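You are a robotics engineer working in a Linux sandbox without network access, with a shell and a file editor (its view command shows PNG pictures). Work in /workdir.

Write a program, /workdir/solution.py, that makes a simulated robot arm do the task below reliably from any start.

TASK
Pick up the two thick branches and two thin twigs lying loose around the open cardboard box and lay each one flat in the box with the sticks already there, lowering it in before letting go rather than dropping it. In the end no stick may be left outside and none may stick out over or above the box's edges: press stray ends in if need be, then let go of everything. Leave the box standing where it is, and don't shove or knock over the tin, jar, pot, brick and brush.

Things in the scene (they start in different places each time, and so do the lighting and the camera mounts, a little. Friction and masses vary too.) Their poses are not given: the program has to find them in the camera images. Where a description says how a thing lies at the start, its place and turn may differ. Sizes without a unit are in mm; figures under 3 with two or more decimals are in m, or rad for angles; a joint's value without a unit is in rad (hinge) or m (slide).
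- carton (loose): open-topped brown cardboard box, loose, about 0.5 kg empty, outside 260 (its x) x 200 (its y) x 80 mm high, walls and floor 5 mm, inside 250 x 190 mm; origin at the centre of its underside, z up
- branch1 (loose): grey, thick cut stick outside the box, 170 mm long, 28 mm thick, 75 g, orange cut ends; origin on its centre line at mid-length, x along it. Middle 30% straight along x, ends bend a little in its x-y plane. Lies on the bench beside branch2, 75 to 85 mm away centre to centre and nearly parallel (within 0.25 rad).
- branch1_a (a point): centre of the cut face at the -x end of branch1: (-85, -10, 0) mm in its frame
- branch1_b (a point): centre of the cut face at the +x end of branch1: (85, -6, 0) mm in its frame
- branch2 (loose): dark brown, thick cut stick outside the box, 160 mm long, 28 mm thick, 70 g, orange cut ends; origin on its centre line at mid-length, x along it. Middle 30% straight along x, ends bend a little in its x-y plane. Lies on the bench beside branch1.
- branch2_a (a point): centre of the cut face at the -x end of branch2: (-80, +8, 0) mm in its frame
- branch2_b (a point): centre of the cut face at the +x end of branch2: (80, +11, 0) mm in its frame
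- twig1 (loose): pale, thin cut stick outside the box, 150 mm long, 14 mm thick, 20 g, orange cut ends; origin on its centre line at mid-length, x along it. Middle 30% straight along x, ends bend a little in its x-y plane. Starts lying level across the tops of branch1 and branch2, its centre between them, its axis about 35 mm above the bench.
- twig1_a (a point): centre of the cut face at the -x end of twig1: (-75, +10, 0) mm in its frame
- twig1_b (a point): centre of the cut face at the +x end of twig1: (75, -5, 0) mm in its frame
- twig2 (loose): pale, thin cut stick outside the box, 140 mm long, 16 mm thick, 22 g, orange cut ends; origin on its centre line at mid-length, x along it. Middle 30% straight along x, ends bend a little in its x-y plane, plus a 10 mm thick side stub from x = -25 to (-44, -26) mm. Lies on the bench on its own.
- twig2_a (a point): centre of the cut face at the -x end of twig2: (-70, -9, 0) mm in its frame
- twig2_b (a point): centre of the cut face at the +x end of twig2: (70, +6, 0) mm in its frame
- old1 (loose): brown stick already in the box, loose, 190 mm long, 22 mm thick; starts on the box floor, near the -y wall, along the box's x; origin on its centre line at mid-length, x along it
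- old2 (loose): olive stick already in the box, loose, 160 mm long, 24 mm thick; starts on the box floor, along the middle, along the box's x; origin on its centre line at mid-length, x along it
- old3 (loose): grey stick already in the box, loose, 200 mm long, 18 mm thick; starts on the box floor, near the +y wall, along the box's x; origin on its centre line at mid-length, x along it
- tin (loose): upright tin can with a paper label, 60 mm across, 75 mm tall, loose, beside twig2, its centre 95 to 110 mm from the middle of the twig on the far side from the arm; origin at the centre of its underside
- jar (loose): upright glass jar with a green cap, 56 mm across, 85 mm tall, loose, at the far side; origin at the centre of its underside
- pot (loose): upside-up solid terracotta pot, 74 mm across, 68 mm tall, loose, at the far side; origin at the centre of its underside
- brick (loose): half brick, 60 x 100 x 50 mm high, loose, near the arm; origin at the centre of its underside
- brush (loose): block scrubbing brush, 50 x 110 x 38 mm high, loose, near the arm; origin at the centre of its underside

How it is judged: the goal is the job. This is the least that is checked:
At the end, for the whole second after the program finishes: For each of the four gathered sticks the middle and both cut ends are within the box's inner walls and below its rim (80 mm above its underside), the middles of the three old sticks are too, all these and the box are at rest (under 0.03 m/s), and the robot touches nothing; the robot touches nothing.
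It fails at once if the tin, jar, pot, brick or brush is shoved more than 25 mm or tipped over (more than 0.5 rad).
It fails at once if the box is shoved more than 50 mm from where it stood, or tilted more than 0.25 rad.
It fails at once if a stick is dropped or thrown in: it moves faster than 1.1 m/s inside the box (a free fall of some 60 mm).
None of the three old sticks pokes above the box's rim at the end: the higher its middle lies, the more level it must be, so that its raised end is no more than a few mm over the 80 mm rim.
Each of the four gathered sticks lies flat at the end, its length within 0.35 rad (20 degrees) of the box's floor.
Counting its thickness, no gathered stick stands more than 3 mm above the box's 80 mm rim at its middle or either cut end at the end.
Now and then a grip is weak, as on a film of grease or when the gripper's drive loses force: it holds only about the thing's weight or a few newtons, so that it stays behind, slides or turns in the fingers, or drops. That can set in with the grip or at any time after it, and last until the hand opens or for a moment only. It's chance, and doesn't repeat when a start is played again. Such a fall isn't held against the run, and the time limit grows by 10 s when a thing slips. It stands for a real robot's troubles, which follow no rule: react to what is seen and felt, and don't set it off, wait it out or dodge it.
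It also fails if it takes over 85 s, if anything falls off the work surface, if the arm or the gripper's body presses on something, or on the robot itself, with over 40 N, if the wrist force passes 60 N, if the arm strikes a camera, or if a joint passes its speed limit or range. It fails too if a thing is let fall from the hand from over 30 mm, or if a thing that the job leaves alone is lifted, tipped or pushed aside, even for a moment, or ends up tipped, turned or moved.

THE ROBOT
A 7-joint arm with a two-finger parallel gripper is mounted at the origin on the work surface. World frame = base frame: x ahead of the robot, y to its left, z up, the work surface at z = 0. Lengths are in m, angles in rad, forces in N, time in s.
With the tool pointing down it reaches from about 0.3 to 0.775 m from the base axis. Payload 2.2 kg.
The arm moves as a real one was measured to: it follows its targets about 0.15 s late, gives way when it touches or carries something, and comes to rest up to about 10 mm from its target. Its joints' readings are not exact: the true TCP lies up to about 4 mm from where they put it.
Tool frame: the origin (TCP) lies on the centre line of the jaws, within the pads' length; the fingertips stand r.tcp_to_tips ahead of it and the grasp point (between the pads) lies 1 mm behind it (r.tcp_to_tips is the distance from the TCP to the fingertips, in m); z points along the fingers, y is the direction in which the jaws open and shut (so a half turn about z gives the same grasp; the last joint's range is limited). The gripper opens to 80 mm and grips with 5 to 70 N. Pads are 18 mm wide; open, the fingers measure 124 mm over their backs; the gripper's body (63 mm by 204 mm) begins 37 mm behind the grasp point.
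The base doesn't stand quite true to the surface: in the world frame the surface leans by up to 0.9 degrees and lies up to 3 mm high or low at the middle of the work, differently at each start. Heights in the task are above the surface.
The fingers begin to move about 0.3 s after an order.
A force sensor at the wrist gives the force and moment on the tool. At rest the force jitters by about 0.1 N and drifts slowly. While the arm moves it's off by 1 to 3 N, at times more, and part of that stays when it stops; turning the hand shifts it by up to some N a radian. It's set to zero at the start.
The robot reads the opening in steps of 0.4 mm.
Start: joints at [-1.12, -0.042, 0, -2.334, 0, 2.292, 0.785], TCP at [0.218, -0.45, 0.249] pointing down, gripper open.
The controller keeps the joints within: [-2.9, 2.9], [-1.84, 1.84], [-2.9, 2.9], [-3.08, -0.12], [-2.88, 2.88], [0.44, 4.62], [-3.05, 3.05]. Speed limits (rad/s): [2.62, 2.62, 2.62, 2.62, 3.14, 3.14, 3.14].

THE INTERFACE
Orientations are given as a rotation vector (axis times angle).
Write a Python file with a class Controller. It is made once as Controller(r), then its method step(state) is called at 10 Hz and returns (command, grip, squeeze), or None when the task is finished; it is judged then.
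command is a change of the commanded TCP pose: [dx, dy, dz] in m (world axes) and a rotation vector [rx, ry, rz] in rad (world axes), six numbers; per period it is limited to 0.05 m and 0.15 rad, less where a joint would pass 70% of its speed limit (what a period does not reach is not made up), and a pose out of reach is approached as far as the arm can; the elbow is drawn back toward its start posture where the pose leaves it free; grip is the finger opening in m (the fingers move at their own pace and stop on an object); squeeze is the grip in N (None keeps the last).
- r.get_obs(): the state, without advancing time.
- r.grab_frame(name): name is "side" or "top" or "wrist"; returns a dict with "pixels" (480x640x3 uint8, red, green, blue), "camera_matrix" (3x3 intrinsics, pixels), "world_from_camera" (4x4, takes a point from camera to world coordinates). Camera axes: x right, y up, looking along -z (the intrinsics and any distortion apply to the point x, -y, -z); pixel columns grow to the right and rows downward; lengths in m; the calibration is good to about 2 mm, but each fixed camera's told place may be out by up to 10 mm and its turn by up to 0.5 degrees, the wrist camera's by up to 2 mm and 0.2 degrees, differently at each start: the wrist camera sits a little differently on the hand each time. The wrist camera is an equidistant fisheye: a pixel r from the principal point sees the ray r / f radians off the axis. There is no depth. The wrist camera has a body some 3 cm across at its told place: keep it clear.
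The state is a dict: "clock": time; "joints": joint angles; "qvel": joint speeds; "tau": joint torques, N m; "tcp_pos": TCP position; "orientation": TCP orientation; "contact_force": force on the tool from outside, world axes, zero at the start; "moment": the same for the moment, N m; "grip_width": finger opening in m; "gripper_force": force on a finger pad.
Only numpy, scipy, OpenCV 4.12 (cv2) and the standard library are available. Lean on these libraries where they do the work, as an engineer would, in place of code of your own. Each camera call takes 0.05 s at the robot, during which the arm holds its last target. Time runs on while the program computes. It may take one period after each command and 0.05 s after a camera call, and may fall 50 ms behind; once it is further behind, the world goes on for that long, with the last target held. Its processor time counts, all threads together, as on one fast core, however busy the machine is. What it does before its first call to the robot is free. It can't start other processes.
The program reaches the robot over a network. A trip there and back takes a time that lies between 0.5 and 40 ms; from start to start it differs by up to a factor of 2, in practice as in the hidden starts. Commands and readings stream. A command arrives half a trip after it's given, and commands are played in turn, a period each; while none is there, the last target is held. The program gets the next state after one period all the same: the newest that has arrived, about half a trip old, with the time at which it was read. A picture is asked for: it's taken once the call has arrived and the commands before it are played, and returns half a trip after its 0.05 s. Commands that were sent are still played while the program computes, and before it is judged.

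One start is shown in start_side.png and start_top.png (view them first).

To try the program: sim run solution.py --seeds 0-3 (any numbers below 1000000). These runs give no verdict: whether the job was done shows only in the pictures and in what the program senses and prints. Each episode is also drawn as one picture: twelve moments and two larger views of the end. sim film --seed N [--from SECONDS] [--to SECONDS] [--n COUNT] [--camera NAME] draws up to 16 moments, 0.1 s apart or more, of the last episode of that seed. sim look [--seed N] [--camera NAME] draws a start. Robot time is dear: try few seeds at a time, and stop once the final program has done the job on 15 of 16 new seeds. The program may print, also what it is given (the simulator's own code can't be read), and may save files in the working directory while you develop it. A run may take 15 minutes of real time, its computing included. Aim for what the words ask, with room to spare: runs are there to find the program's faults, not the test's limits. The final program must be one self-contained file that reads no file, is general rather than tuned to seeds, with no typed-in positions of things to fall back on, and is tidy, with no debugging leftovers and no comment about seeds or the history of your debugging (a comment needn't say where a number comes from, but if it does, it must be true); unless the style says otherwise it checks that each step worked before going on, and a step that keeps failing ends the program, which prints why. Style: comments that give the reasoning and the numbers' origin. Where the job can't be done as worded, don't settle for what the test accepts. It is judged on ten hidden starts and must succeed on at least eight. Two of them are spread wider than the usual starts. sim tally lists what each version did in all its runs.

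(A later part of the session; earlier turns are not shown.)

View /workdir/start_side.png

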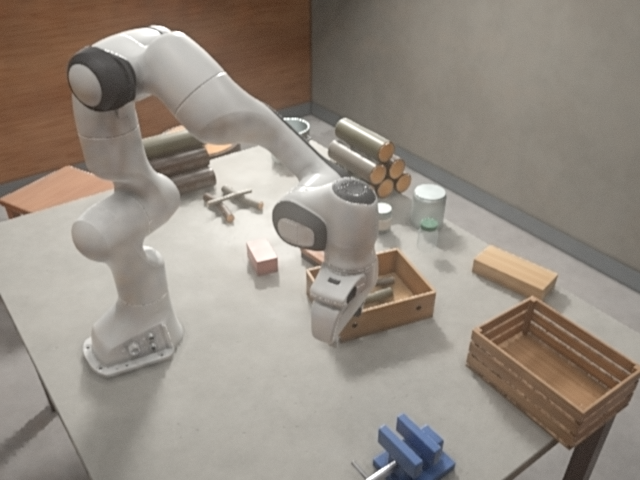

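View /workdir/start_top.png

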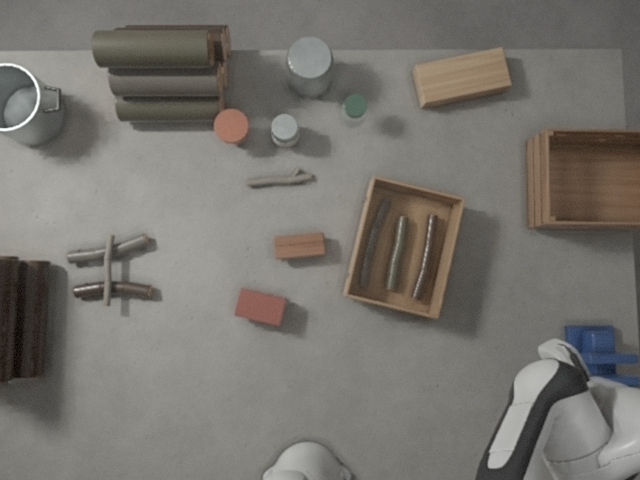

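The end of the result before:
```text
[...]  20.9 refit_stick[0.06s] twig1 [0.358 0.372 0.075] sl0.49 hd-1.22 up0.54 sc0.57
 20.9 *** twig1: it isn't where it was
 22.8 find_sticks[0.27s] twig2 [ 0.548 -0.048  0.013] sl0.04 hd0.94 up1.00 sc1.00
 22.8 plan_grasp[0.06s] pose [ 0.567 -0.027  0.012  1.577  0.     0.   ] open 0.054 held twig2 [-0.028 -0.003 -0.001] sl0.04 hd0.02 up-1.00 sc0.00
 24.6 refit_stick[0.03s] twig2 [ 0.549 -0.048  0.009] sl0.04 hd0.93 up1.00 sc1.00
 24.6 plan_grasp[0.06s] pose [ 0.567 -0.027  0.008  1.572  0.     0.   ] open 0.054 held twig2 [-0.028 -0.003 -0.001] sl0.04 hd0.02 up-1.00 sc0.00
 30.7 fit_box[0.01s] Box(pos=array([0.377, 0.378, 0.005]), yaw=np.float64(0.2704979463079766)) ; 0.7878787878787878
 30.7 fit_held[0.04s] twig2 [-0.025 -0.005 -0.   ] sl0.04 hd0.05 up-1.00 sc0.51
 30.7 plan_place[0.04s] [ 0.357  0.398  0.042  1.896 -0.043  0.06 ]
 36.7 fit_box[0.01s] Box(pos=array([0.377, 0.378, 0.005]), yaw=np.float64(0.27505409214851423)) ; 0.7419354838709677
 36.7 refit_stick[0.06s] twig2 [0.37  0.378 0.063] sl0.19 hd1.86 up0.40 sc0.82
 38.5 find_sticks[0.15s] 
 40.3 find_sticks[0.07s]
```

```bash
cd /workdir; cat > dev/lib.py <<'E'
import pickle,glob,cv2,numpy as np,time,sys
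sys.path.insert(0,'/workdir')
import solution as S
from solution import *
np.set_printoptions(precision=3,suppress=True,linewidth=200)
KN={k.name:k for k in KINDS}
col={TWIG1:(0,255,255),TWIG2:(255,0,255),BRANCH1:(255,100,0),BRANCH2:(0,0,255)}
def load(k): return pickle.load(open('/workdir/data/run_%s.pkl'%k,'rb'))
def de(R,o):
    if isinstance(o,tuple) and o and isinstance(o[0],str):
        if o[0]=='view':
            v=View(*R['frames'][o[1]][:2]); v.im=R['frames'][o[1]][0]['pixels'][...,::-1].copy(); return v
        if o[0]=='stick': return Stick(KN[o[1]],*o[2:])
        if o[0]=='kind': return KN[o[1]]
        if o[0]=='box': return Box(o[1],o[2])
        if o[0]=='scene':
            s=Scene(View(R['frames'][0][0])); s.offsets=o[1]; return s
        return o
    if isinstance(o,list): return [de(R,x) for x in o]
    return o
def short(o): return '%s %s sl%.2f hd%.2f up%.2f sc%.2f' % (o.kind.name, o.pos, o.slope(), heading(o.direction()), o.R[2,2], o.score)
def dots(v,P,c):
    for p in v.project(P): cv2.circle(v.im,tuple(np.int32(np.round(p))),1,c,-1)
def draw(v,s): dots(v,silhouette(s.kind,s.pos,s.R,v.eye,24)[0],col[s.kind])
def drawbox(v,b):
    t=np.linspace(-1,1,20); P=np.vstack([combinations([-1,1],t),combinations(t,[-1,1])])
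    dots(v,carry_points(np.c_[P*BOX_HALF,[.08]*80],b.pos,rot_z(b.yaw)),(0,255,0))
def mosaic(ims,n=3,name='pics/c.png',f=1):
    ims=ims+[ims[0]*0]*(-len(ims)%n)
    cv2.imwrite('/workdir/'+name,cv2.resize(np.vstack([np.hstack(ims[i:i+n]) for i in range(0,len(ims),n)]),None,fx=f,fy=f,interpolation=cv2.INTER_AREA))
E
cat > dev/show.py <<'E'
from lib import *
R=load(sys.argv[1]); t0,t1=(float(x) for x in sys.argv[2:4]) if len(sys.argv)>2 else (0,999)
views={}
for name,a,o,t in R['calls']:
    if not (t0<=t<=t1) or not(isinstance(a[0],tuple) and a[0][0]=='view'): continue
    v=views.setdefault(a[0][1],de(R,a[0])); o=de(R,o)
    cv2.putText(v.im,'%.1f'%t,(5,470),0,0.8,(0,255,255),2)
    if name=='fit_box': drawbox(v,o[0])
    elif name=='fit_held': draw(v,o.out_of_frame(*R['frames'][a[0][1]][1][:2]))
    else:
        for s in (o if isinstance(o,list) else [o]): draw(v,s)
ims=[v.im for v in views.values()]
mosaic(ims,3 if len(ims)<=12 else 4,f=1 if len(ims)<=12 else .75)
E
cat > dev/trace.py <<'E'
from lib import *
R=load(sys.argv[1]); t0,t1=(float(x) for x in sys.argv[2:4])
for st,p,tr,op in R['log']:
    if t0<=st['clock']<=t1: print('%.2f'%st['clock'],p,'err',np.round((st['tcp_pos']-p[:3])*1e3,1),'trim',np.round(tr[:3]*1e3,1),'F',np.round(st['contact_force'],1),'op %.3f w %.4f gf %.1f'%(op,st['grip_width'],st['gripper_force']))
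E
python3 dev/show.py 63240 0 53; python3 dev/trace.py 63240 3.5 18.5
```

View /workdir/pics/c.png

View /workdir/pics/film_52_0.png

```text
3.50 [ 0.528 -0.008  0.165 -1.12   0.     0.   ] err [ 1.1 -1.1 -0.8] trim [ 7.3  2.6 -2. ] F [ 0.1  0.3 -0.2] op 0.080 w 0.0801 gf 0.0
3.60 [ 0.529 -0.011  0.16  -1.078  0.     0.   ] err [0.5 1.9 4. ] trim [ 7.   2.8 -1.8] F [-0.5  0.2 -0.3] op 0.080 w 0.0801 gf 0.0
4.33 [ 0.53  -0.016  0.15  -0.994  0.     0.   ] err [-0.6  7.6 13.8] trim [ 7.1  1.3 -1.6] F [-0.3  0.2  0. ] op 0.080 w 0.0801 gf 0.0
4.43 [ 0.531 -0.024  0.135 -0.868  0.     0.   ] err [-2.3 14.3 28. ] trim [ 7.2  1.2 -1.4] F [-0.7  0.8  0.6] op 0.080 w 0.0801 gf 0.0
4.53 [ 0.532 -0.029  0.125 -0.784  0.     0.   ] err [-3.3 15.6 33.2] trim [ 7.4  1.  -1.3] F [0.4 1.8 0.2] op 0.080 w 0.0801 gf 0.0
4.63 [ 0.533 -0.031  0.12  -0.742  0.     0.   ] err [-3.8 11.8 27. ] trim [ 7.8  0.9 -1.2] F [0.8 0.5 0.2] op 0.080 w 0.0801 gf 0.0
4.73 [ 0.533 -0.031  0.12  -0.742  0.     0.   ] err [-3.8  5.4 12.3] trim [ 8.5  0.8 -1. ] F [ 0.  -1.1  0.6] op 0.080 w 0.0801 gf 0.0
4.83 [ 0.533 -0.031  0.12  -0.742  0.     0.   ] err [-2.2  1.2  1.3] trim [ 9.   0.8 -0.9] F [-0.8 -0.7 -1.6] op 0.080 w 0.0801 gf 0.0
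4.93 [ 0.533 -0.031  0.12  -0.742  0.     0.   ] err [ 0.7  0.  -2.6] trim [ 8.9  0.8 -0.8] F [-0.1  0.6 -0.5] op 0.080 w 0.0801 gf 0.0
5.03 [ 0.533 -0.031  0.12  -0.742  0.     0.   ] err [ 2.9  0.  -1.5] trim [ 8.1  0.7 -0.5] F [-0.4 -0.2 -0.4] op 0.080 w 0.0801 gf 0.0
5.13 [ 0.533 -0.031  0.12  -0.742  0.     0.   ] err [ 4.1  0.5 -0.8] trim [ 7.1  0.6 -0.3] F [-1.2 -0.2 -0.2] op 0.080 w 0.0801 gf 0.0
5.23 [ 0.533 -0.031  0.12  -0.742  0.     0.   ] err [ 4.1  1.1 -1. ] trim [ 6.1  0.3 -0. ] F [-0.8 -0.3  0.2] op 0.080 w 0.0801 gf 0.0
5.33 [ 0.533 -0.031  0.12  -0.742  0.     0.   ] err [ 4.   1.4 -1.2] trim [ 5.1 -0.   0.3] F [-0.9 -0.   0. ] op 0.080 w 0.0801 gf 0.0
5.43 [ 0.533 -0.031  0.12  -0.742  0.     0.   ] err [ 3.9  1.2 -1.5] trim [ 4.1 -0.3  0.7] F [-1.   0.3 -0.1] op 0.080 w 0.0801 gf 0.0
5.53 [ 0.533 -0.031  0.12  -0.742  0.     0.   ] err [ 3.8  0.8 -1.8] trim [ 3.2 -0.5  1.1] F [-0.8 -0.1 -0.1] op 0.080 w 0.0801 gf 0.0
5.63 [ 0.533 -0.031  0.12  -0.742  0.     0.   ] err [ 3.7  0.4 -2. ] trim [ 2.3 -0.6  1.6] F [-1.3  0.2  0.1] op 0.080 w 0.0801 gf 0.0
5.73 [ 0.533 -0.031  0.12  -0.742  0.     0.   ] err [ 3.6  0.1 -2.3] trim [ 1.4 -0.6  2.2] F [-0.6 -0.1  0.6] op 0.080 w 0.0801 gf 0.0
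5.83 [ 0.533 -0.031  0.12  -0.742  0.     0.   ] err [ 3.3 -0.2 -2.5] trim [ 0.5 -0.6  2.8] F [-0.7 -0.1 -0.2] op 0.080 w 0.0801 gf 0.0
5.93 [ 0.532 -0.031  0.115 -0.743  0.     0.   ] err [ 3.2 -0.3  2.5] trim [-0.2 -0.5  2.6] F [-0.5  0.4 -0. ] op 0.045 w 0.0801 gf 0.0
6.08 [ 0.532 -0.032  0.11  -0.743  0.     0.   ] err [ 2.6 -0.4  8.3] trim [-0.6 -0.4  2.3] F [-0.7  0.5  0. ] op 0.045 w 0.0801 gf 0.0
6.18 [ 0.532 -0.032  0.105 -0.744  0.     0.   ] err [ 1.6 -0.4 12.2] trim [-0.8 -0.2  2.1] F [-1.   0.   0.9] op 0.045 w 0.0801 gf 0.0
6.28 [ 0.532 -0.032  0.105 -0.744  0.     0.   ] err [-1.3 -0.6  9.3] trim [-0.4 -0.1  1.9] F [-2.  -0.   0.1] op 0.045 w 0.0801 gf 0.0
6.38 [ 0.532 -0.032  0.105 -0.744  0.     0.   ] err [-4.1 -0.7  6.2] trim [0.7 0.1 1.7] F [-1.2 -0.1 -0.2] op 0.045 w 0.0737 gf 0.0
6.48 [ 0.532 -0.032  0.105 -0.744  0.     0.   ] err [-5.1 -0.8  4.2] trim [2.  0.3 1.5] F [-1.6  0.  -0.3] op 0.045 w 0.0643 gf 0.0
6.58 [ 0.532 -0.032  0.105 -0.744  0.     0.   ] err [-4.7 -0.8  3.8] trim [3.1 0.5 0.6] F [-1.  -0.   0.1] op 0.045 w 0.0544 gf 0.0
6.68 [ 0.532 -0.032  0.105 -0.744  0.     0.   ] err [-4.3 -0.8  3.9] trim [ 4.2  0.7 -0.4] F [-0.5 -0.   0.1] op 0.045 w 0.0465 gf 0.0
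6.78 [ 0.532 -0.032  0.105 -0.744  0.     0.   ] err [-4.2 -0.8  3.9] trim [ 5.3  0.9 -1.4] F [-1.2  0.3  0.1] op 0.045 w 0.0454 gf 0.0
6.88 [ 0.532 -0.032  0.105 -0.744  0.     0.   ] err [-3.8 -0.9  3.5] trim [ 6.2  1.1 -2.3] F [-1.   0.2  0.4] op 0.045 w 0.0450 gf 0.0
6.98 [ 0.532 -0.032  0.105 -0.744  0.     0.   ] err [-2.9 -0.9  2.7] trim [ 6.9  1.4 -2.9] F [-1.   0.2  0.4] op 0.045 w 0.0450 gf 0.0
7.08 [ 0.532 -0.032  0.105 -0.744  0.     0.   ] err [-1.8 -0.7  1.6] trim [ 7.4  1.6 -3.3] F [-0.7  0.1  0. ] op 0.045 w 0.0450 gf 0.0
7.18 [ 0.532 -0.032  0.105 -0.744  0.     0.   ] err [-0.7 -0.5  0.5] trim [ 7.6  1.7 -3.4] F [-1.3  0.4  0.4] op 0.045 w 0.0450 gf 0.0
7.28 [ 0.532 -0.032  0.101 -0.744  0.     0.   ] err [ 0.2 -0.3  3.7] trim [ 7.5  1.8 -3.1] F [-0.6  0.2 -0.1] op 0.045 w 0.0450 gf 0.0
7.38 [ 0.532 -0.032  0.093 -0.744  0.     0.   ] err [ 0.8 -0.2 11.2] trim [ 7.3  1.8 -2.8] F [-0.7 -0.1  0.2] op 0.045 w 0.0450 gf 0.0
7.48 [ 0.532 -0.032  0.081 -0.744  0.     0.   ] err [ 0.5 -0.1 21.9] trim [ 7.2  1.8 -2.5] F [-0.6  0.4  0.4] op 0.045 w 0.0450 gf 0.0
7.58 [ 0.532 -0.032  0.069 -0.744  0.     0.   ] err [-0.6  0.2 29.6] trim [ 7.3  1.8 -2.3] F [-0.1  0.1  0.3] op 0.045 w 0.0450 gf 0.0
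7.68 [ 0.532 -0.032  0.057 -0.744  0.     0.   ] err [-1.6  0.5 32.9] trim [ 7.7  1.7 -2. ] F [-2.1 -0.   1. ] op 0.045 w 0.0450 gf 0.0
7.78 [ 0.532 -0.032  0.045 -0.744  0.     0.   ] err [-2.7  0.8 32.6] trim [ 8.4  1.5 -1.8] F [-0.6  0.9 -0.2] op 0.045 w 0.0450 gf 0.0
7.88 [ 0.532 -0.032  0.035 -0.744  0.     0.   ] err [-2.8  0.9 29.2] trim [ 9.1  1.3 -1.6] F [-0.9  0.7  1. ] op 0.045 w 0.0450 gf 0.0
7.98 [ 0.532 -0.032  0.029 -0.744  0.     0.   ] err [-2.1  0.8 22.7] trim [ 9.6  1.1 -1.5] F [-2.1 -0.4 -0.3] op 0.045 w 0.0450 gf 0.0
8.08 [ 0.532 -0.032  0.026 -0.744  0.     0.   ] err [-1.   0.7 15.4] trim [ 9.8  0.9 -1.3] F [-0.8  0.6 -0.1] op 0.045 w 0.0450 gf 0.0
8.18 [ 0.532 -0.032  0.023 -0.744  0.     0.   ] err [0.3 0.5 9.5] trim [ 9.8  0.7 -1.2] F [-1.1  0.6 -0.3] op 0.045 w 0.0450 gf 0.0
8.28 [ 0.532 -0.032  0.021 -0.744  0.     0.   ] err [1.6 0.4 7. ] trim [ 9.3  0.6 -1.1] F [-0.6  0.1 -0.6] op 0.045 w 0.0450 gf 0.0
8.38 [ 0.532 -0.032  0.018 -0.744  0.     0.   ] err [2.5 0.3 7.1] trim [ 8.7  0.6 -1. ] F [-1.1 -0.   0.2] op 0.045 w 0.0450 gf 0.0
8.48 [ 0.532 -0.032  0.016 -0.744  0.     0.   ] err [2.6 0.2 8.2] trim [ 8.1  0.5 -0.9] F [-1.  -0.1  0.5] op 0.045 w 0.0450 gf 0.0
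8.58 [ 0.532 -0.032  0.013 -0.744  0.     0.   ] err [2.1 0.2 9.1] trim [ 7.6  0.5 -0.8] F [-0.8  0.4 -0.2] op 0.045 w 0.0450 gf 0.0
8.68 [ 0.532 -0.032  0.012 -0.744  0.     0.   ] err [1.5 0.1 8.7] trim [ 7.2  0.5 -0.7] F [-0.9 -0.2 -0.4] op 0.045 w 0.0450 gf 0.0
8.78 [ 0.532 -0.032  0.012 -0.744  0.     0.   ] err [0.8 0.1 6.1] trim [ 7.2  0.5 -0.7] F [ 0.   0.3 -0.2] op 0.045 w 0.0450 gf 0.0
8.88 [ 0.532 -0.032  0.012 -0.744  0.     0.   ] err [ 0.2 -0.   3.8] trim [ 7.2  0.5 -0.7] F [-1.1  0.1 -0.5] op 0.045 w 0.0450 gf 0.0
8.98 [ 0.532 -0.032  0.012 -0.744  0.     0.   ] err [ 0.1 -0.1  2.5] trim [ 7.2  0.5 -0.7] F [-1.2 -0.2  0.2] op 0.045 w 0.0450 gf 0.0
9.08 [ 0.532 -0.032  0.012 -0.744  0.     0.   ] err [ 0.4 -0.2  2.5] trim [ 7.2  0.5 -0.7] F [-1.4 -0.2  0.2] op 0.000 w 0.0450 gf 0.0
9.18 [ 0.532 -0.032  0.012 -0.744  0.     0.   ] err [ 0.7 -0.2  2.7] trim [ 7.2  0.5 -0.7] F [-1.  -0.1  0.2] op 0.000 w 0.0450 gf 0.0
9.28 [ 0.532 -0.032  0.012 -0.744  0.     0.   ] err [ 0.8 -0.2  2.7] trim [ 7.2  0.5 -0.7] F [-0.9  0.   0.1] op 0.000 w 0.0450 gf 0.0
9.38 [ 0.532 -0.032  0.012 -0.744  0.     0.   ] err [ 0.8 -0.3  2.7] trim [ 7.2  0.5 -0.7] F [-0.8  0.2 -0. ] op 0.000 w 0.0450 gf 0.0
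9.48 [ 0.532 -0.032  0.012 -0.744  0.     0.   ] err [ 0.8 -0.3  2.7] trim [ 7.2  0.5 -0.7] F [-0.9  0.   0.1] op 0.000 w 0.0389 gf 0.0
9.58 [ 0.532 -0.032  0.012 -0.744  0.     0.   ] err [ 0.8 -0.4  2.7] trim [ 7.2  0.5 -0.7] F [-0.9 -0.1  0. ] op 0.000 w 0.0295 gf 0.0
9.68 [ 0.532 -0.032  0.012 -0.744  0.     0.   ] err [ 0.8 -0.4  2.7] trim [ 7.2  0.5 -0.7] F [-0.8 -0.   0.1] op 0.000 w 0.0193 gf 0.2
9.78 [ 0.532 -0.032  0.012 -0.744  0.     0.   ] err [ 0.8 -0.5  2.7] trim [ 7.2  0.5 -0.7] F [-0.9 -0.1 -0.1] op 0.000 w 0.0151 gf 29.8
9.88 [ 0.532 -0.032  0.019 -0.744  0.     0.   ] err [ 0.8 -0.5 -4.6] trim [ 7.   0.6 -0.6] F [-0.9 -0.2 -0.2] op 0.000 w 0.0151 gf 29.8
9.98 [ 0.532 -0.032  0.033 -0.744  0.     0.   ] err [  0.8  -0.5 -19. ] trim [ 6.8  0.7 -0.6] F [-1.2  0.2 -0.3] op 0.000 w 0.0151 gf 29.8
10.08 [ 0.532 -0.032  0.055 -0.744  0.     0.   ] err [  2.1  -0.5 -40. ] trim [ 6.2  0.8 -0.5] F [-1.   0.6 -0.9] op 0.000 w 0.0151 gf 29.8
10.18 [ 0.532 -0.032  0.077 -0.744  0.     0.   ] err [  6.1  -0.9 -57. ] trim [ 4.7  1.  -0.5] F [-1.3  1.1 -2. ] op 0.000 w 0.0151 gf 29.8
10.28 [ 0.532 -0.032  0.098 -0.744  0.     0.   ] err [ 12.4  -1.7 -64.9] trim [ 1.6  1.5 -0.4] F [-1.7 -0.5 -1.9] op 0.000 w 0.0151 gf 29.8
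10.38 [ 0.532 -0.032  0.113 -0.744  0.     0.   ] err [ 16.7  -2.7 -57.3] trim [-2.5  2.1 -0.4] F [-0.3 -0.1 -1.6] op 0.000 w 0.0151 gf 29.8
10.48 [ 0.532 -0.032  0.12  -0.744  0.     0.   ] err [ 16.3  -3.2 -39.3] trim [-6.6  2.9 -0.3] F [ 1.  -0.6  0.6] op 0.000 w 0.0151 gf 29.8
10.58 [ 0.534 -0.043  0.122 -0.767  0.     0.   ] err [  9.2   9.  -18.9] trim [-9.4  2.6 -0.3] F [-0.7 -0.5  2. ] op 0.000 w 0.0151 gf 29.8
10.68 [ 0.537 -0.067  0.125 -0.813  0.     0.   ] err [-1.4 33.5 -8.6] trim [-10.4   2.4  -0.3] F [-0.3  0.5  2.7] op 0.000 w 0.0151 gf 29.8
10.78 [ 0.54  -0.103  0.13  -0.881  0.     0.   ] err [-10.2  66.7  -8.8] trim [-9.3  2.1 -0.2] F [-2.8  1.1  0.4] op 0.000 w 0.0151 gf 29.8
10.88 [ 0.54  -0.14   0.135 -0.95   0.     0.   ] err [-12.8  87.5 -13.1] trim [-8.4  1.9 -0.2] F [-1.   2.2 -0.2] op 0.000 w 0.0151 gf 29.8
10.98 [ 0.538 -0.177  0.14  -1.018  0.     0.   ] err [-10.9  92.  -14.4] trim [-5.5  1.7 -0.2] F [-0.2  0.8 -1. ] op 0.000 w 0.0151 gf 29.8
11.08 [ 0.533 -0.215  0.145 -1.087  0.     0.   ] err [ -6.   87.7 -11.3] trim [-2.4  1.6 -0.2] F [-0.1 -1.6 -2.1] op 0.000 w 0.0151 gf 29.8
11.18 [ 0.526 -0.252  0.15  -1.156  0.     0.   ] err [ 0.3 84.9 -8. ] trim [-2.1  1.4 -0.2] F [-2.   0.6 -1.6] op 0.000 w 0.0151 gf 29.8
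11.28 [ 0.516 -0.29   0.155 -1.224  0.     0.   ] err [ 8.3 85.9 -7. ] trim [-1.9  1.3 -0.1] F [-1.2 -0.1  0.6] op 0.000 w 0.0151 gf 29.8
11.38 [ 0.503 -0.327  0.16  -1.293  0.     0.   ] err [16.6 87.5 -7.9] trim [-1.7  1.1 -0.1] F [ 0.2 -1.  -0.6] op 0.000 w 0.0151 gf 29.8
11.48 [ 0.493 -0.352  0.163 -1.338  0.     0.   ] err [18.2 75.1 -7.6] trim [-1.6  1.  -0.1] F [ 0.7  0.4 -2.8] op 0.000 w 0.0151 gf 29.8
11.58 [ 0.488 -0.364  0.165 -1.361  0.     0.   ] err [11.8 49.7 -5. ] trim [-1.4  0.9 -0.1] F [-0.7 -0.3 -0.9] op 0.000 w 0.0151 gf 29.8
11.68 [ 0.488 -0.364  0.165 -1.361  0.     0.   ] err [-0.5 17.8 -0.8] trim [-1.3  0.8 -0.1] F [-0.5 -4.4  2.1] op 0.000 w 0.0151 gf 29.8
11.78 [ 0.488 -0.364  0.165 -1.361  0.     0.   ] err [-8.2 -0.4  1.6] trim [-1.1  0.7 -0.1] F [-0.1 -3.5  0.4] op 0.000 w 0.0151 gf 29.8
11.88 [ 0.488 -0.364  0.165 -1.361  0.     0.   ] err [-9.3 -4.7  1.8] trim [ 1.2  0.7 -0.5] F [-0.6 -1.9 -0.5] op 0.000 w 0.0151 gf 29.8
11.98 [ 0.488 -0.364  0.165 -1.361  0.     0.   ] err [-6.2 -1.1  0.9] trim [ 2.7  1.  -0.8] F [ 1.1 -0.1 -0.1] op 0.000 w 0.0151 gf 29.8
12.08 [ 0.491 -0.368  0.159 -1.352 -0.002  0.013] err [-5.9  6.   5.9] trim [ 3.5  0.4 -0.7] F [ 0.9  0.3 -0.5] op 0.000 w 0.0151 gf 29.8
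12.29 [ 0.496 -0.376  0.148 -1.333 -0.006  0.04 ] err [-8.9 14.3 16.9] trim [ 3.2  0.4 -0.6] F [ 0.3  0.2 -0.1] op 0.000 w 0.0151 gf 29.8
12.39 [ 0.504 -0.387  0.131 -1.304 -0.013  0.08 ] err [-16.9  24.8  32.2] trim [ 2.9  0.3 -0.6] F [0.  0.7 0.1] op 0.000 w 0.0151 gf 29.8
12.49 [ 0.51  -0.395  0.12  -1.285 -0.017  0.107] err [-20.9  29.   37.9] trim [ 2.6  0.3 -0.5] F [-0.5  2.1  0.9] op 0.000 w 0.0151 gf 29.8
12.59 [ 0.512 -0.399  0.115 -1.275 -0.019  0.12 ] err [-19.   25.   31.3] trim [ 2.3  0.3 -0.5] F [0.  1.3 0.6] op 0.000 w 0.0151 gf 29.8
12.69 [ 0.512 -0.399  0.115 -1.275 -0.019  0.12 ] err [-14.4  14.7  14.5] trim [ 2.1  0.3 -0.4] F [-0.3 -1.1 -0.7] op 0.000 w 0.0151 gf 29.8
12.79 [ 0.512 -0.399  0.115 -1.275 -0.019  0.12 ] err [-10.4   6.2   0.8] trim [ 4.5  0.2 -0.4] F [-0.7 -0.1 -1.6] op 0.000 w 0.0151 gf 29.8
12.89 [ 0.512 -0.399  0.115 -1.275 -0.019  0.12 ] err [-7.   2.1 -4.6] trim [ 6.2 -0.3 -0.3] F [-0.2 -1.  -1.5] op 0.000 w 0.0151 gf 29.8
12.99 [ 0.512 -0.399  0.115 -1.275 -0.019  0.12 ] err [-3.   2.  -2.8] trim [ 7.  -0.8  0.4] F [ 0.5 -1.2 -0. ] op 0.000 w 0.0151 gf 29.8
13.09 [ 0.512 -0.399  0.115 -1.275 -0.019  0.12 ] err [ 1.   2.8 -0.5] trim [ 6.7 -1.5  0.5] F [1.1 0.5 0. ] op 0.000 w 0.0151 gf 29.8
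13.19 [ 0.512 -0.399  0.115 -1.275 -0.019  0.12 ] err [2.5 2.9 0.2] trim [ 6.1 -2.2  0.4] F [ 0.7  0.5 -0.1] op 0.000 w 0.0151 gf 29.8
13.29 [ 0.512 -0.399  0.115 -1.275 -0.019  0.12 ] err [2.3 1.6 0.5] trim [ 5.5 -2.6  0.3] F [ 0.3  0.1 -0.5] op 0.000 w 0.0151 gf 29.8
13.39 [ 0.512 -0.399  0.115 -1.275 -0.019  0.12 ] err [ 1.6 -0.1  0.7] trim [ 5.1 -2.6  0.1] F [ 0.7 -0.1 -0.1] op 0.000 w 0.0151 gf 29.8
13.49 [ 0.512 -0.399  0.115 -1.275 -0.019  0.12 ] err [ 1.2 -1.2  0.8] trim [ 4.8 -2.3 -0.1] F [-0.3  0.1 -0.2] op 0.000 w 0.0151 gf 29.8
13.59 [ 0.512 -0.399  0.115 -1.275 -0.019  0.12 ] err [ 1.3 -1.5  0.9] trim [ 4.5 -2.  -0.3] F [ 0.2  0.1 -0.4] op 0.000 w 0.0151 gf 29.8
13.69 [ 0.512 -0.399  0.115 -1.275 -0.019  0.12 ] err [ 1.6 -1.3  0.9] trim [ 4.1 -1.7 -0.5] F [0.5 0.3 0.1] op 0.000 w 0.0151 gf 29.8
13.79 [ 0.512 -0.399  0.115 -1.275 -0.019  0.12 ] err [ 1.8 -0.8  0.7] trim [ 3.7 -1.5 -0.7] F [ 0.  -0.3  0. ] op 0.000 w 0.0151 gf 29.8
13.89 [ 0.512 -0.399  0.111 -1.275 -0.019  0.12 ] err [ 1.7 -0.4  4.2] trim [ 3.2 -1.3 -0.6] F [ 0.4  0.1 -0.3] op 0.000 w 0.0151 gf 29.8
13.99 [ 0.512 -0.399  0.103 -1.275 -0.019  0.12 ] err [ 1.5 -0.1 11.6] trim [ 2.9 -1.3 -0.6] F [ 0.1 -0.1  0.6] op 0.000 w 0.0151 gf 29.8
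14.09 [ 0.512 -0.399  0.091 -1.275 -0.019  0.12 ] err [ 0.7  0.4 22.4] trim [ 2.7 -1.4 -0.5] F [-0.1  0.1  0.7] op 0.000 w 0.0151 gf 29.8
14.19 [ 0.512 -0.399  0.079 -1.275 -0.019  0.12 ] err [-0.6  1.4 30.2] trim [ 2.8 -1.8 -0.5] F [ 0.1 -0.1  0.7] op 0.000 w 0.0151 gf 29.8
14.29 [ 0.512 -0.399  0.067 -1.275 -0.019  0.12 ] err [-2.   2.4 33.1] trim [ 3.3 -2.4 -0.4] F [0.5 0.6 1. ] op 0.000 w 0.0151 gf 29.8
14.39 [ 0.512 -0.399  0.059 -1.275 -0.019  0.12 ] err [-3.   3.1 27.6] trim [ 4.1 -3.2 -0.4] F [ 0.7 -0.5  0.2] op 0.000 w 0.0151 gf 29.8
14.49 [ 0.512 -0.399  0.055 -1.275 -0.019  0.12 ] err [-3.9  3.7 18.3] trim [ 5.1 -4.1 -0.3] F [ 0.2  0.7 -0.1] op 0.000 w 0.0151 gf 29.8
14.59 [ 0.512 -0.399  0.052 -1.275 -0.019  0.12 ] err [-3.9  3.7 10.1] trim [ 6.1 -5.  -0.3] F [ 0.4  0.6 -1.1] op 0.000 w 0.0151 gf 29.8
14.69 [ 0.512 -0.399  0.05  -1.275 -0.019  0.12 ] err [-2.5  2.6  6.7] trim [ 6.7 -5.6 -0.3] F [ 0.3  0.  -0.7] op 0.000 w 0.0151 gf 29.8
14.79 [ 0.512 -0.399  0.047 -1.275 -0.019  0.12 ] err [-0.7  1.2  6.9] trim [ 6.9 -6.  -0.2] F [ 0.4 -0.1 -0. ] op 0.000 w 0.0151 gf 29.8
14.89 [ 0.512 -0.399  0.045 -1.275 -0.019  0.12 ] err [0.5 0.1 8.4] trim [ 6.7 -6.  -0.2] F [ 0.2 -0.4  0.1] op 0.000 w 0.0151 gf 29.8
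14.99 [ 0.512 -0.399  0.042 -1.275 -0.019  0.12 ] err [ 0.9 -0.4  9.2] trim [ 6.5 -5.9 -0.2] F [ 0.3 -0.   0. ] op 0.000 w 0.0151 gf 29.8
15.09 [ 0.512 -0.399  0.04  -1.275 -0.019  0.12 ] err [ 0.7 -0.4  9.1] trim [ 6.3 -5.8 -0.2] F [-0.2  0.4  0.2] op 0.000 w 0.0151 gf 29.8
15.19 [ 0.512 -0.399  0.037 -1.275 -0.019  0.12 ] err [ 0.5 -0.4  8.8] trim [ 6.2 -5.7 -0.2] F [0.8 0.4 0.1] op 0.000 w 0.0151 gf 29.8
15.29 [ 0.512 -0.399  0.037 -1.275 -0.019  0.12 ] err [ 0.4 -0.3  6.2] trim [ 6.1 -5.6 -0.1] F [ 0.2  0.5 -0.4] op 0.000 w 0.0151 gf 29.8
15.39 [ 0.512 -0.399  0.037 -1.275 -0.019  0.12 ] err [ 0.3 -0.2  3.8] trim [ 6.1 -5.6 -0.1] F [ 0.5 -0.5  0.7] op 0.000 w 0.0151 gf 29.8
15.49 [ 0.512 -0.399  0.037 -1.275 -0.019  0.12 ] err [ 0.7 -0.7  3.3] trim [ 6.1 -5.6 -0.1] F [-0.1 -0.1  1.4] op 0.000 w 0.0151 gf 29.8
15.59 [ 0.512 -0.399  0.037 -1.275 -0.019  0.12 ] err [ 0.9 -1.1  3.6] trim [ 6.1 -5.6 -0.1] F [ 0.  -0.2  1. ] op 0.000 w 0.0151 gf 29.8
15.69 [ 0.512 -0.399  0.037 -1.275 -0.019  0.12 ] err [ 0.9 -1.1  3.6] trim [ 6.1 -5.6 -0.1] F [ 0.1 -0.3  0.5] op 0.027 w 0.0151 gf 29.8
15.79 [ 0.512 -0.399  0.037 -1.275 -0.019  0.12 ] err [ 0.9 -1.   3.6] trim [ 6.1 -5.6 -0.1] F [0.6 0.  0.5] op 0.027 w 0.0151 gf 29.8
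15.89 [ 0.512 -0.399  0.037 -1.275 -0.019  0.12 ] err [ 0.9 -1.   3.6] trim [ 6.1 -5.6 -0.1] F [ 0.5 -0.1  0.6] op 0.027 w 0.0151 gf 29.8
15.99 [ 0.512 -0.399  0.037 -1.275 -0.019  0.12 ] err [ 1.  -1.   3.6] trim [ 6.1 -5.6 -0.1] F [ 0.2 -0.1  0.7] op 0.027 w 0.0151 gf 29.8
16.09 [ 0.512 -0.399  0.037 -1.275 -0.019  0.12 ] err [ 0.9 -0.9  3.4] trim [ 6.1 -5.6 -0.1] F [0.5 0.  0.4] op 0.027 w 0.0215 gf 0.0
16.19 [ 0.512 -0.399  0.037 -1.275 -0.019  0.12 ] err [ 0.8 -0.8  3.1] trim [ 6.1 -5.6 -0.1] F [ 0.7  0.1 -0.1] op 0.027 w 0.0265 gf 0.0
16.29 [ 0.512 -0.399  0.037 -1.275 -0.019  0.12 ] err [ 0.7 -0.8  3. ] trim [ 6.1 -5.6 -0.1] F [ 0.2 -0.   0.2] op 0.027 w 0.0272 gf 0.0
16.39 [ 0.512 -0.399  0.043 -1.275 -0.019  0.12 ] err [ 0.7 -0.8 -2.6] trim [ 5.9 -5.4 -0.1] F [ 0.2 -0.1  0.4] op 0.027 w 0.0272 gf 0.0
16.49 [ 0.512 -0.399  0.054 -1.275 -0.019  0.12 ] err [  0.8  -0.8 -13.9] trim [ 5.7 -5.2 -0.1] F [ 0.2 -0.   0.1] op 0.027 w 0.0272 gf 0.0
16.59 [ 0.512 -0.399  0.071 -1.275 -0.019  0.12 ] err [  1.7  -1.6 -29.9] trim [ 5.3 -4.8 -0.1] F [-0.3 -0.  -0.6] op 0.027 w 0.0272 gf 0.0
16.69 [ 0.512 -0.399  0.088 -1.275 -0.019  0.12 ] err [  4.4  -3.8 -42.9] trim [ 4.2 -3.9 -0.1] F [-0.7  0.8 -1. ] op 0.027 w 0.0272 gf 0.0
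16.79 [ 0.512 -0.399  0.099 -1.275 -0.019  0.12 ] err [  8.3  -7.1 -43.5] trim [ 2.1 -2.1 -0.1] F [ 0.3  0.  -1. ] op 0.027 w 0.0272 gf 0.0
16.89 [ 0.512 -0.399  0.105 -1.275 -0.019  0.12 ] err [ 11.9  -9.5 -31.8] trim [-0.9  0.3 -0.1] F [ 2.4 -0.7  0.4] op 0.027 w 0.0272 gf 0.0
16.99 [ 0.512 -0.399  0.11  -1.275 -0.019  0.12 ] err [ 12.   -9.  -19.4] trim [-3.9  2.5 -0.1] F [ 0.9 -0.8  1.3] op 0.080 w 0.0272 gf 0.0
17.09 [ 0.512 -0.399  0.115 -1.275 -0.019  0.12 ] err [  8.6  -5.9 -13.2] trim [-6.   4.  -0.1] F [ 0.9 -0.5  2.1] op 0.080 w 0.0272 gf 0.0
17.19 [ 0.512 -0.399  0.12  -1.275 -0.019  0.12 ] err [  4.2  -2.4 -13.6] trim [-7.1  4.6 -0.1] F [ 0.4 -0.4  0.5] op 0.080 w 0.0272 gf 0.0
17.29 [ 0.509 -0.397  0.126 -1.279 -0.017  0.107] err [  4.   -2.8 -16.5] trim [-7.3  4.6 -0.1] F [-0.2 -0.1 -0.1] op 0.080 w 0.0272 gf 0.0
17.39 [ 0.504 -0.391  0.137 -1.288 -0.013  0.08 ] err [  8.4  -7.3 -23.9] trim [-6.6  4.2 -0. ] F [ 0.5 -0.3 -0.2] op 0.080 w 0.0333 gf 0.0
17.49 [ 0.495 -0.382  0.153 -1.3   -0.006  0.04 ] err [ 15.6 -14.5 -35.3] trim [-5.9  3.7 -0. ] F [ 0.8  0.1 -1. ] op 0.080 w 0.0427 gf 0.0
17.59 [ 0.489 -0.377  0.164 -1.308 -0.002  0.013] err [ 18.1 -17.5 -38.9] trim [-5.3  3.4 -0. ] F [ 0.2  0.2 -1.2] op 0.080 w 0.0529 gf 0.0
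17.69 [ 0.486 -0.374  0.17  -1.313  0.     0.   ] err [ 16.7 -14.5 -32. ] trim [-4.8  3.  -0. ] F [-1.  -0.  -0.8] op 0.080 w 0.0627 gf 0.0
17.79 [ 0.486 -0.374  0.17  -1.313  0.     0.   ] err [ 11.6  -6.9 -15.9] trim [-4.3  2.7 -0. ] F [ 0.5 -0.8  1.1] op 0.080 w 0.0730 gf 0.0
17.89 [ 0.486 -0.374  0.17  -1.313  0.     0.   ] err [ 6.4 -0.6 -3.2] trim [-3.9  2.5 -0. ] F [0.9 2.3 1.4] op 0.080 w 0.0790 gf 0.0
17.99 [ 0.486 -0.374  0.17  -1.313  0.     0.   ] err [2.5 2.2 1.5] trim [-4.5  1.9 -0. ] F [0.  0.8 1.1] op 0.080 w 0.0798 gf 0.0
18.09 [ 0.486 -0.374  0.17  -1.313  0.     0.   ] err [-0.5  2.6 -0.2] trim [-4.4  1.3  0. ] F [-0.6  0.   0.4] op 0.080 w 0.0801 gf 0.0
18.19 [ 0.494 -0.363  0.17  -1.313  0.     0.   ] err [-10.1  -8.5  -1.4] trim [-3.8  1.1  0.4] F [-0.3 -0.6 -0.3] op 0.080 w 0.0801 gf 0.0
18.34 [ 0.508 -0.341  0.169 -1.313  0.     0.   ] err [-25.1 -30.8  -1.3] trim [-3.4  1.   0.8] F [ 0.  -1.   0.4] op 0.080 w 0.0801 gf 0.0
18.44 [ 0.528 -0.307  0.169 -1.313  0.     0.   ] err [-41.9 -60.3  -1. ] trim [-3.1  0.9  1.2] F [-1.9 -1.1  0.3] op 0.080 w 0.0801 gf 0.0
```

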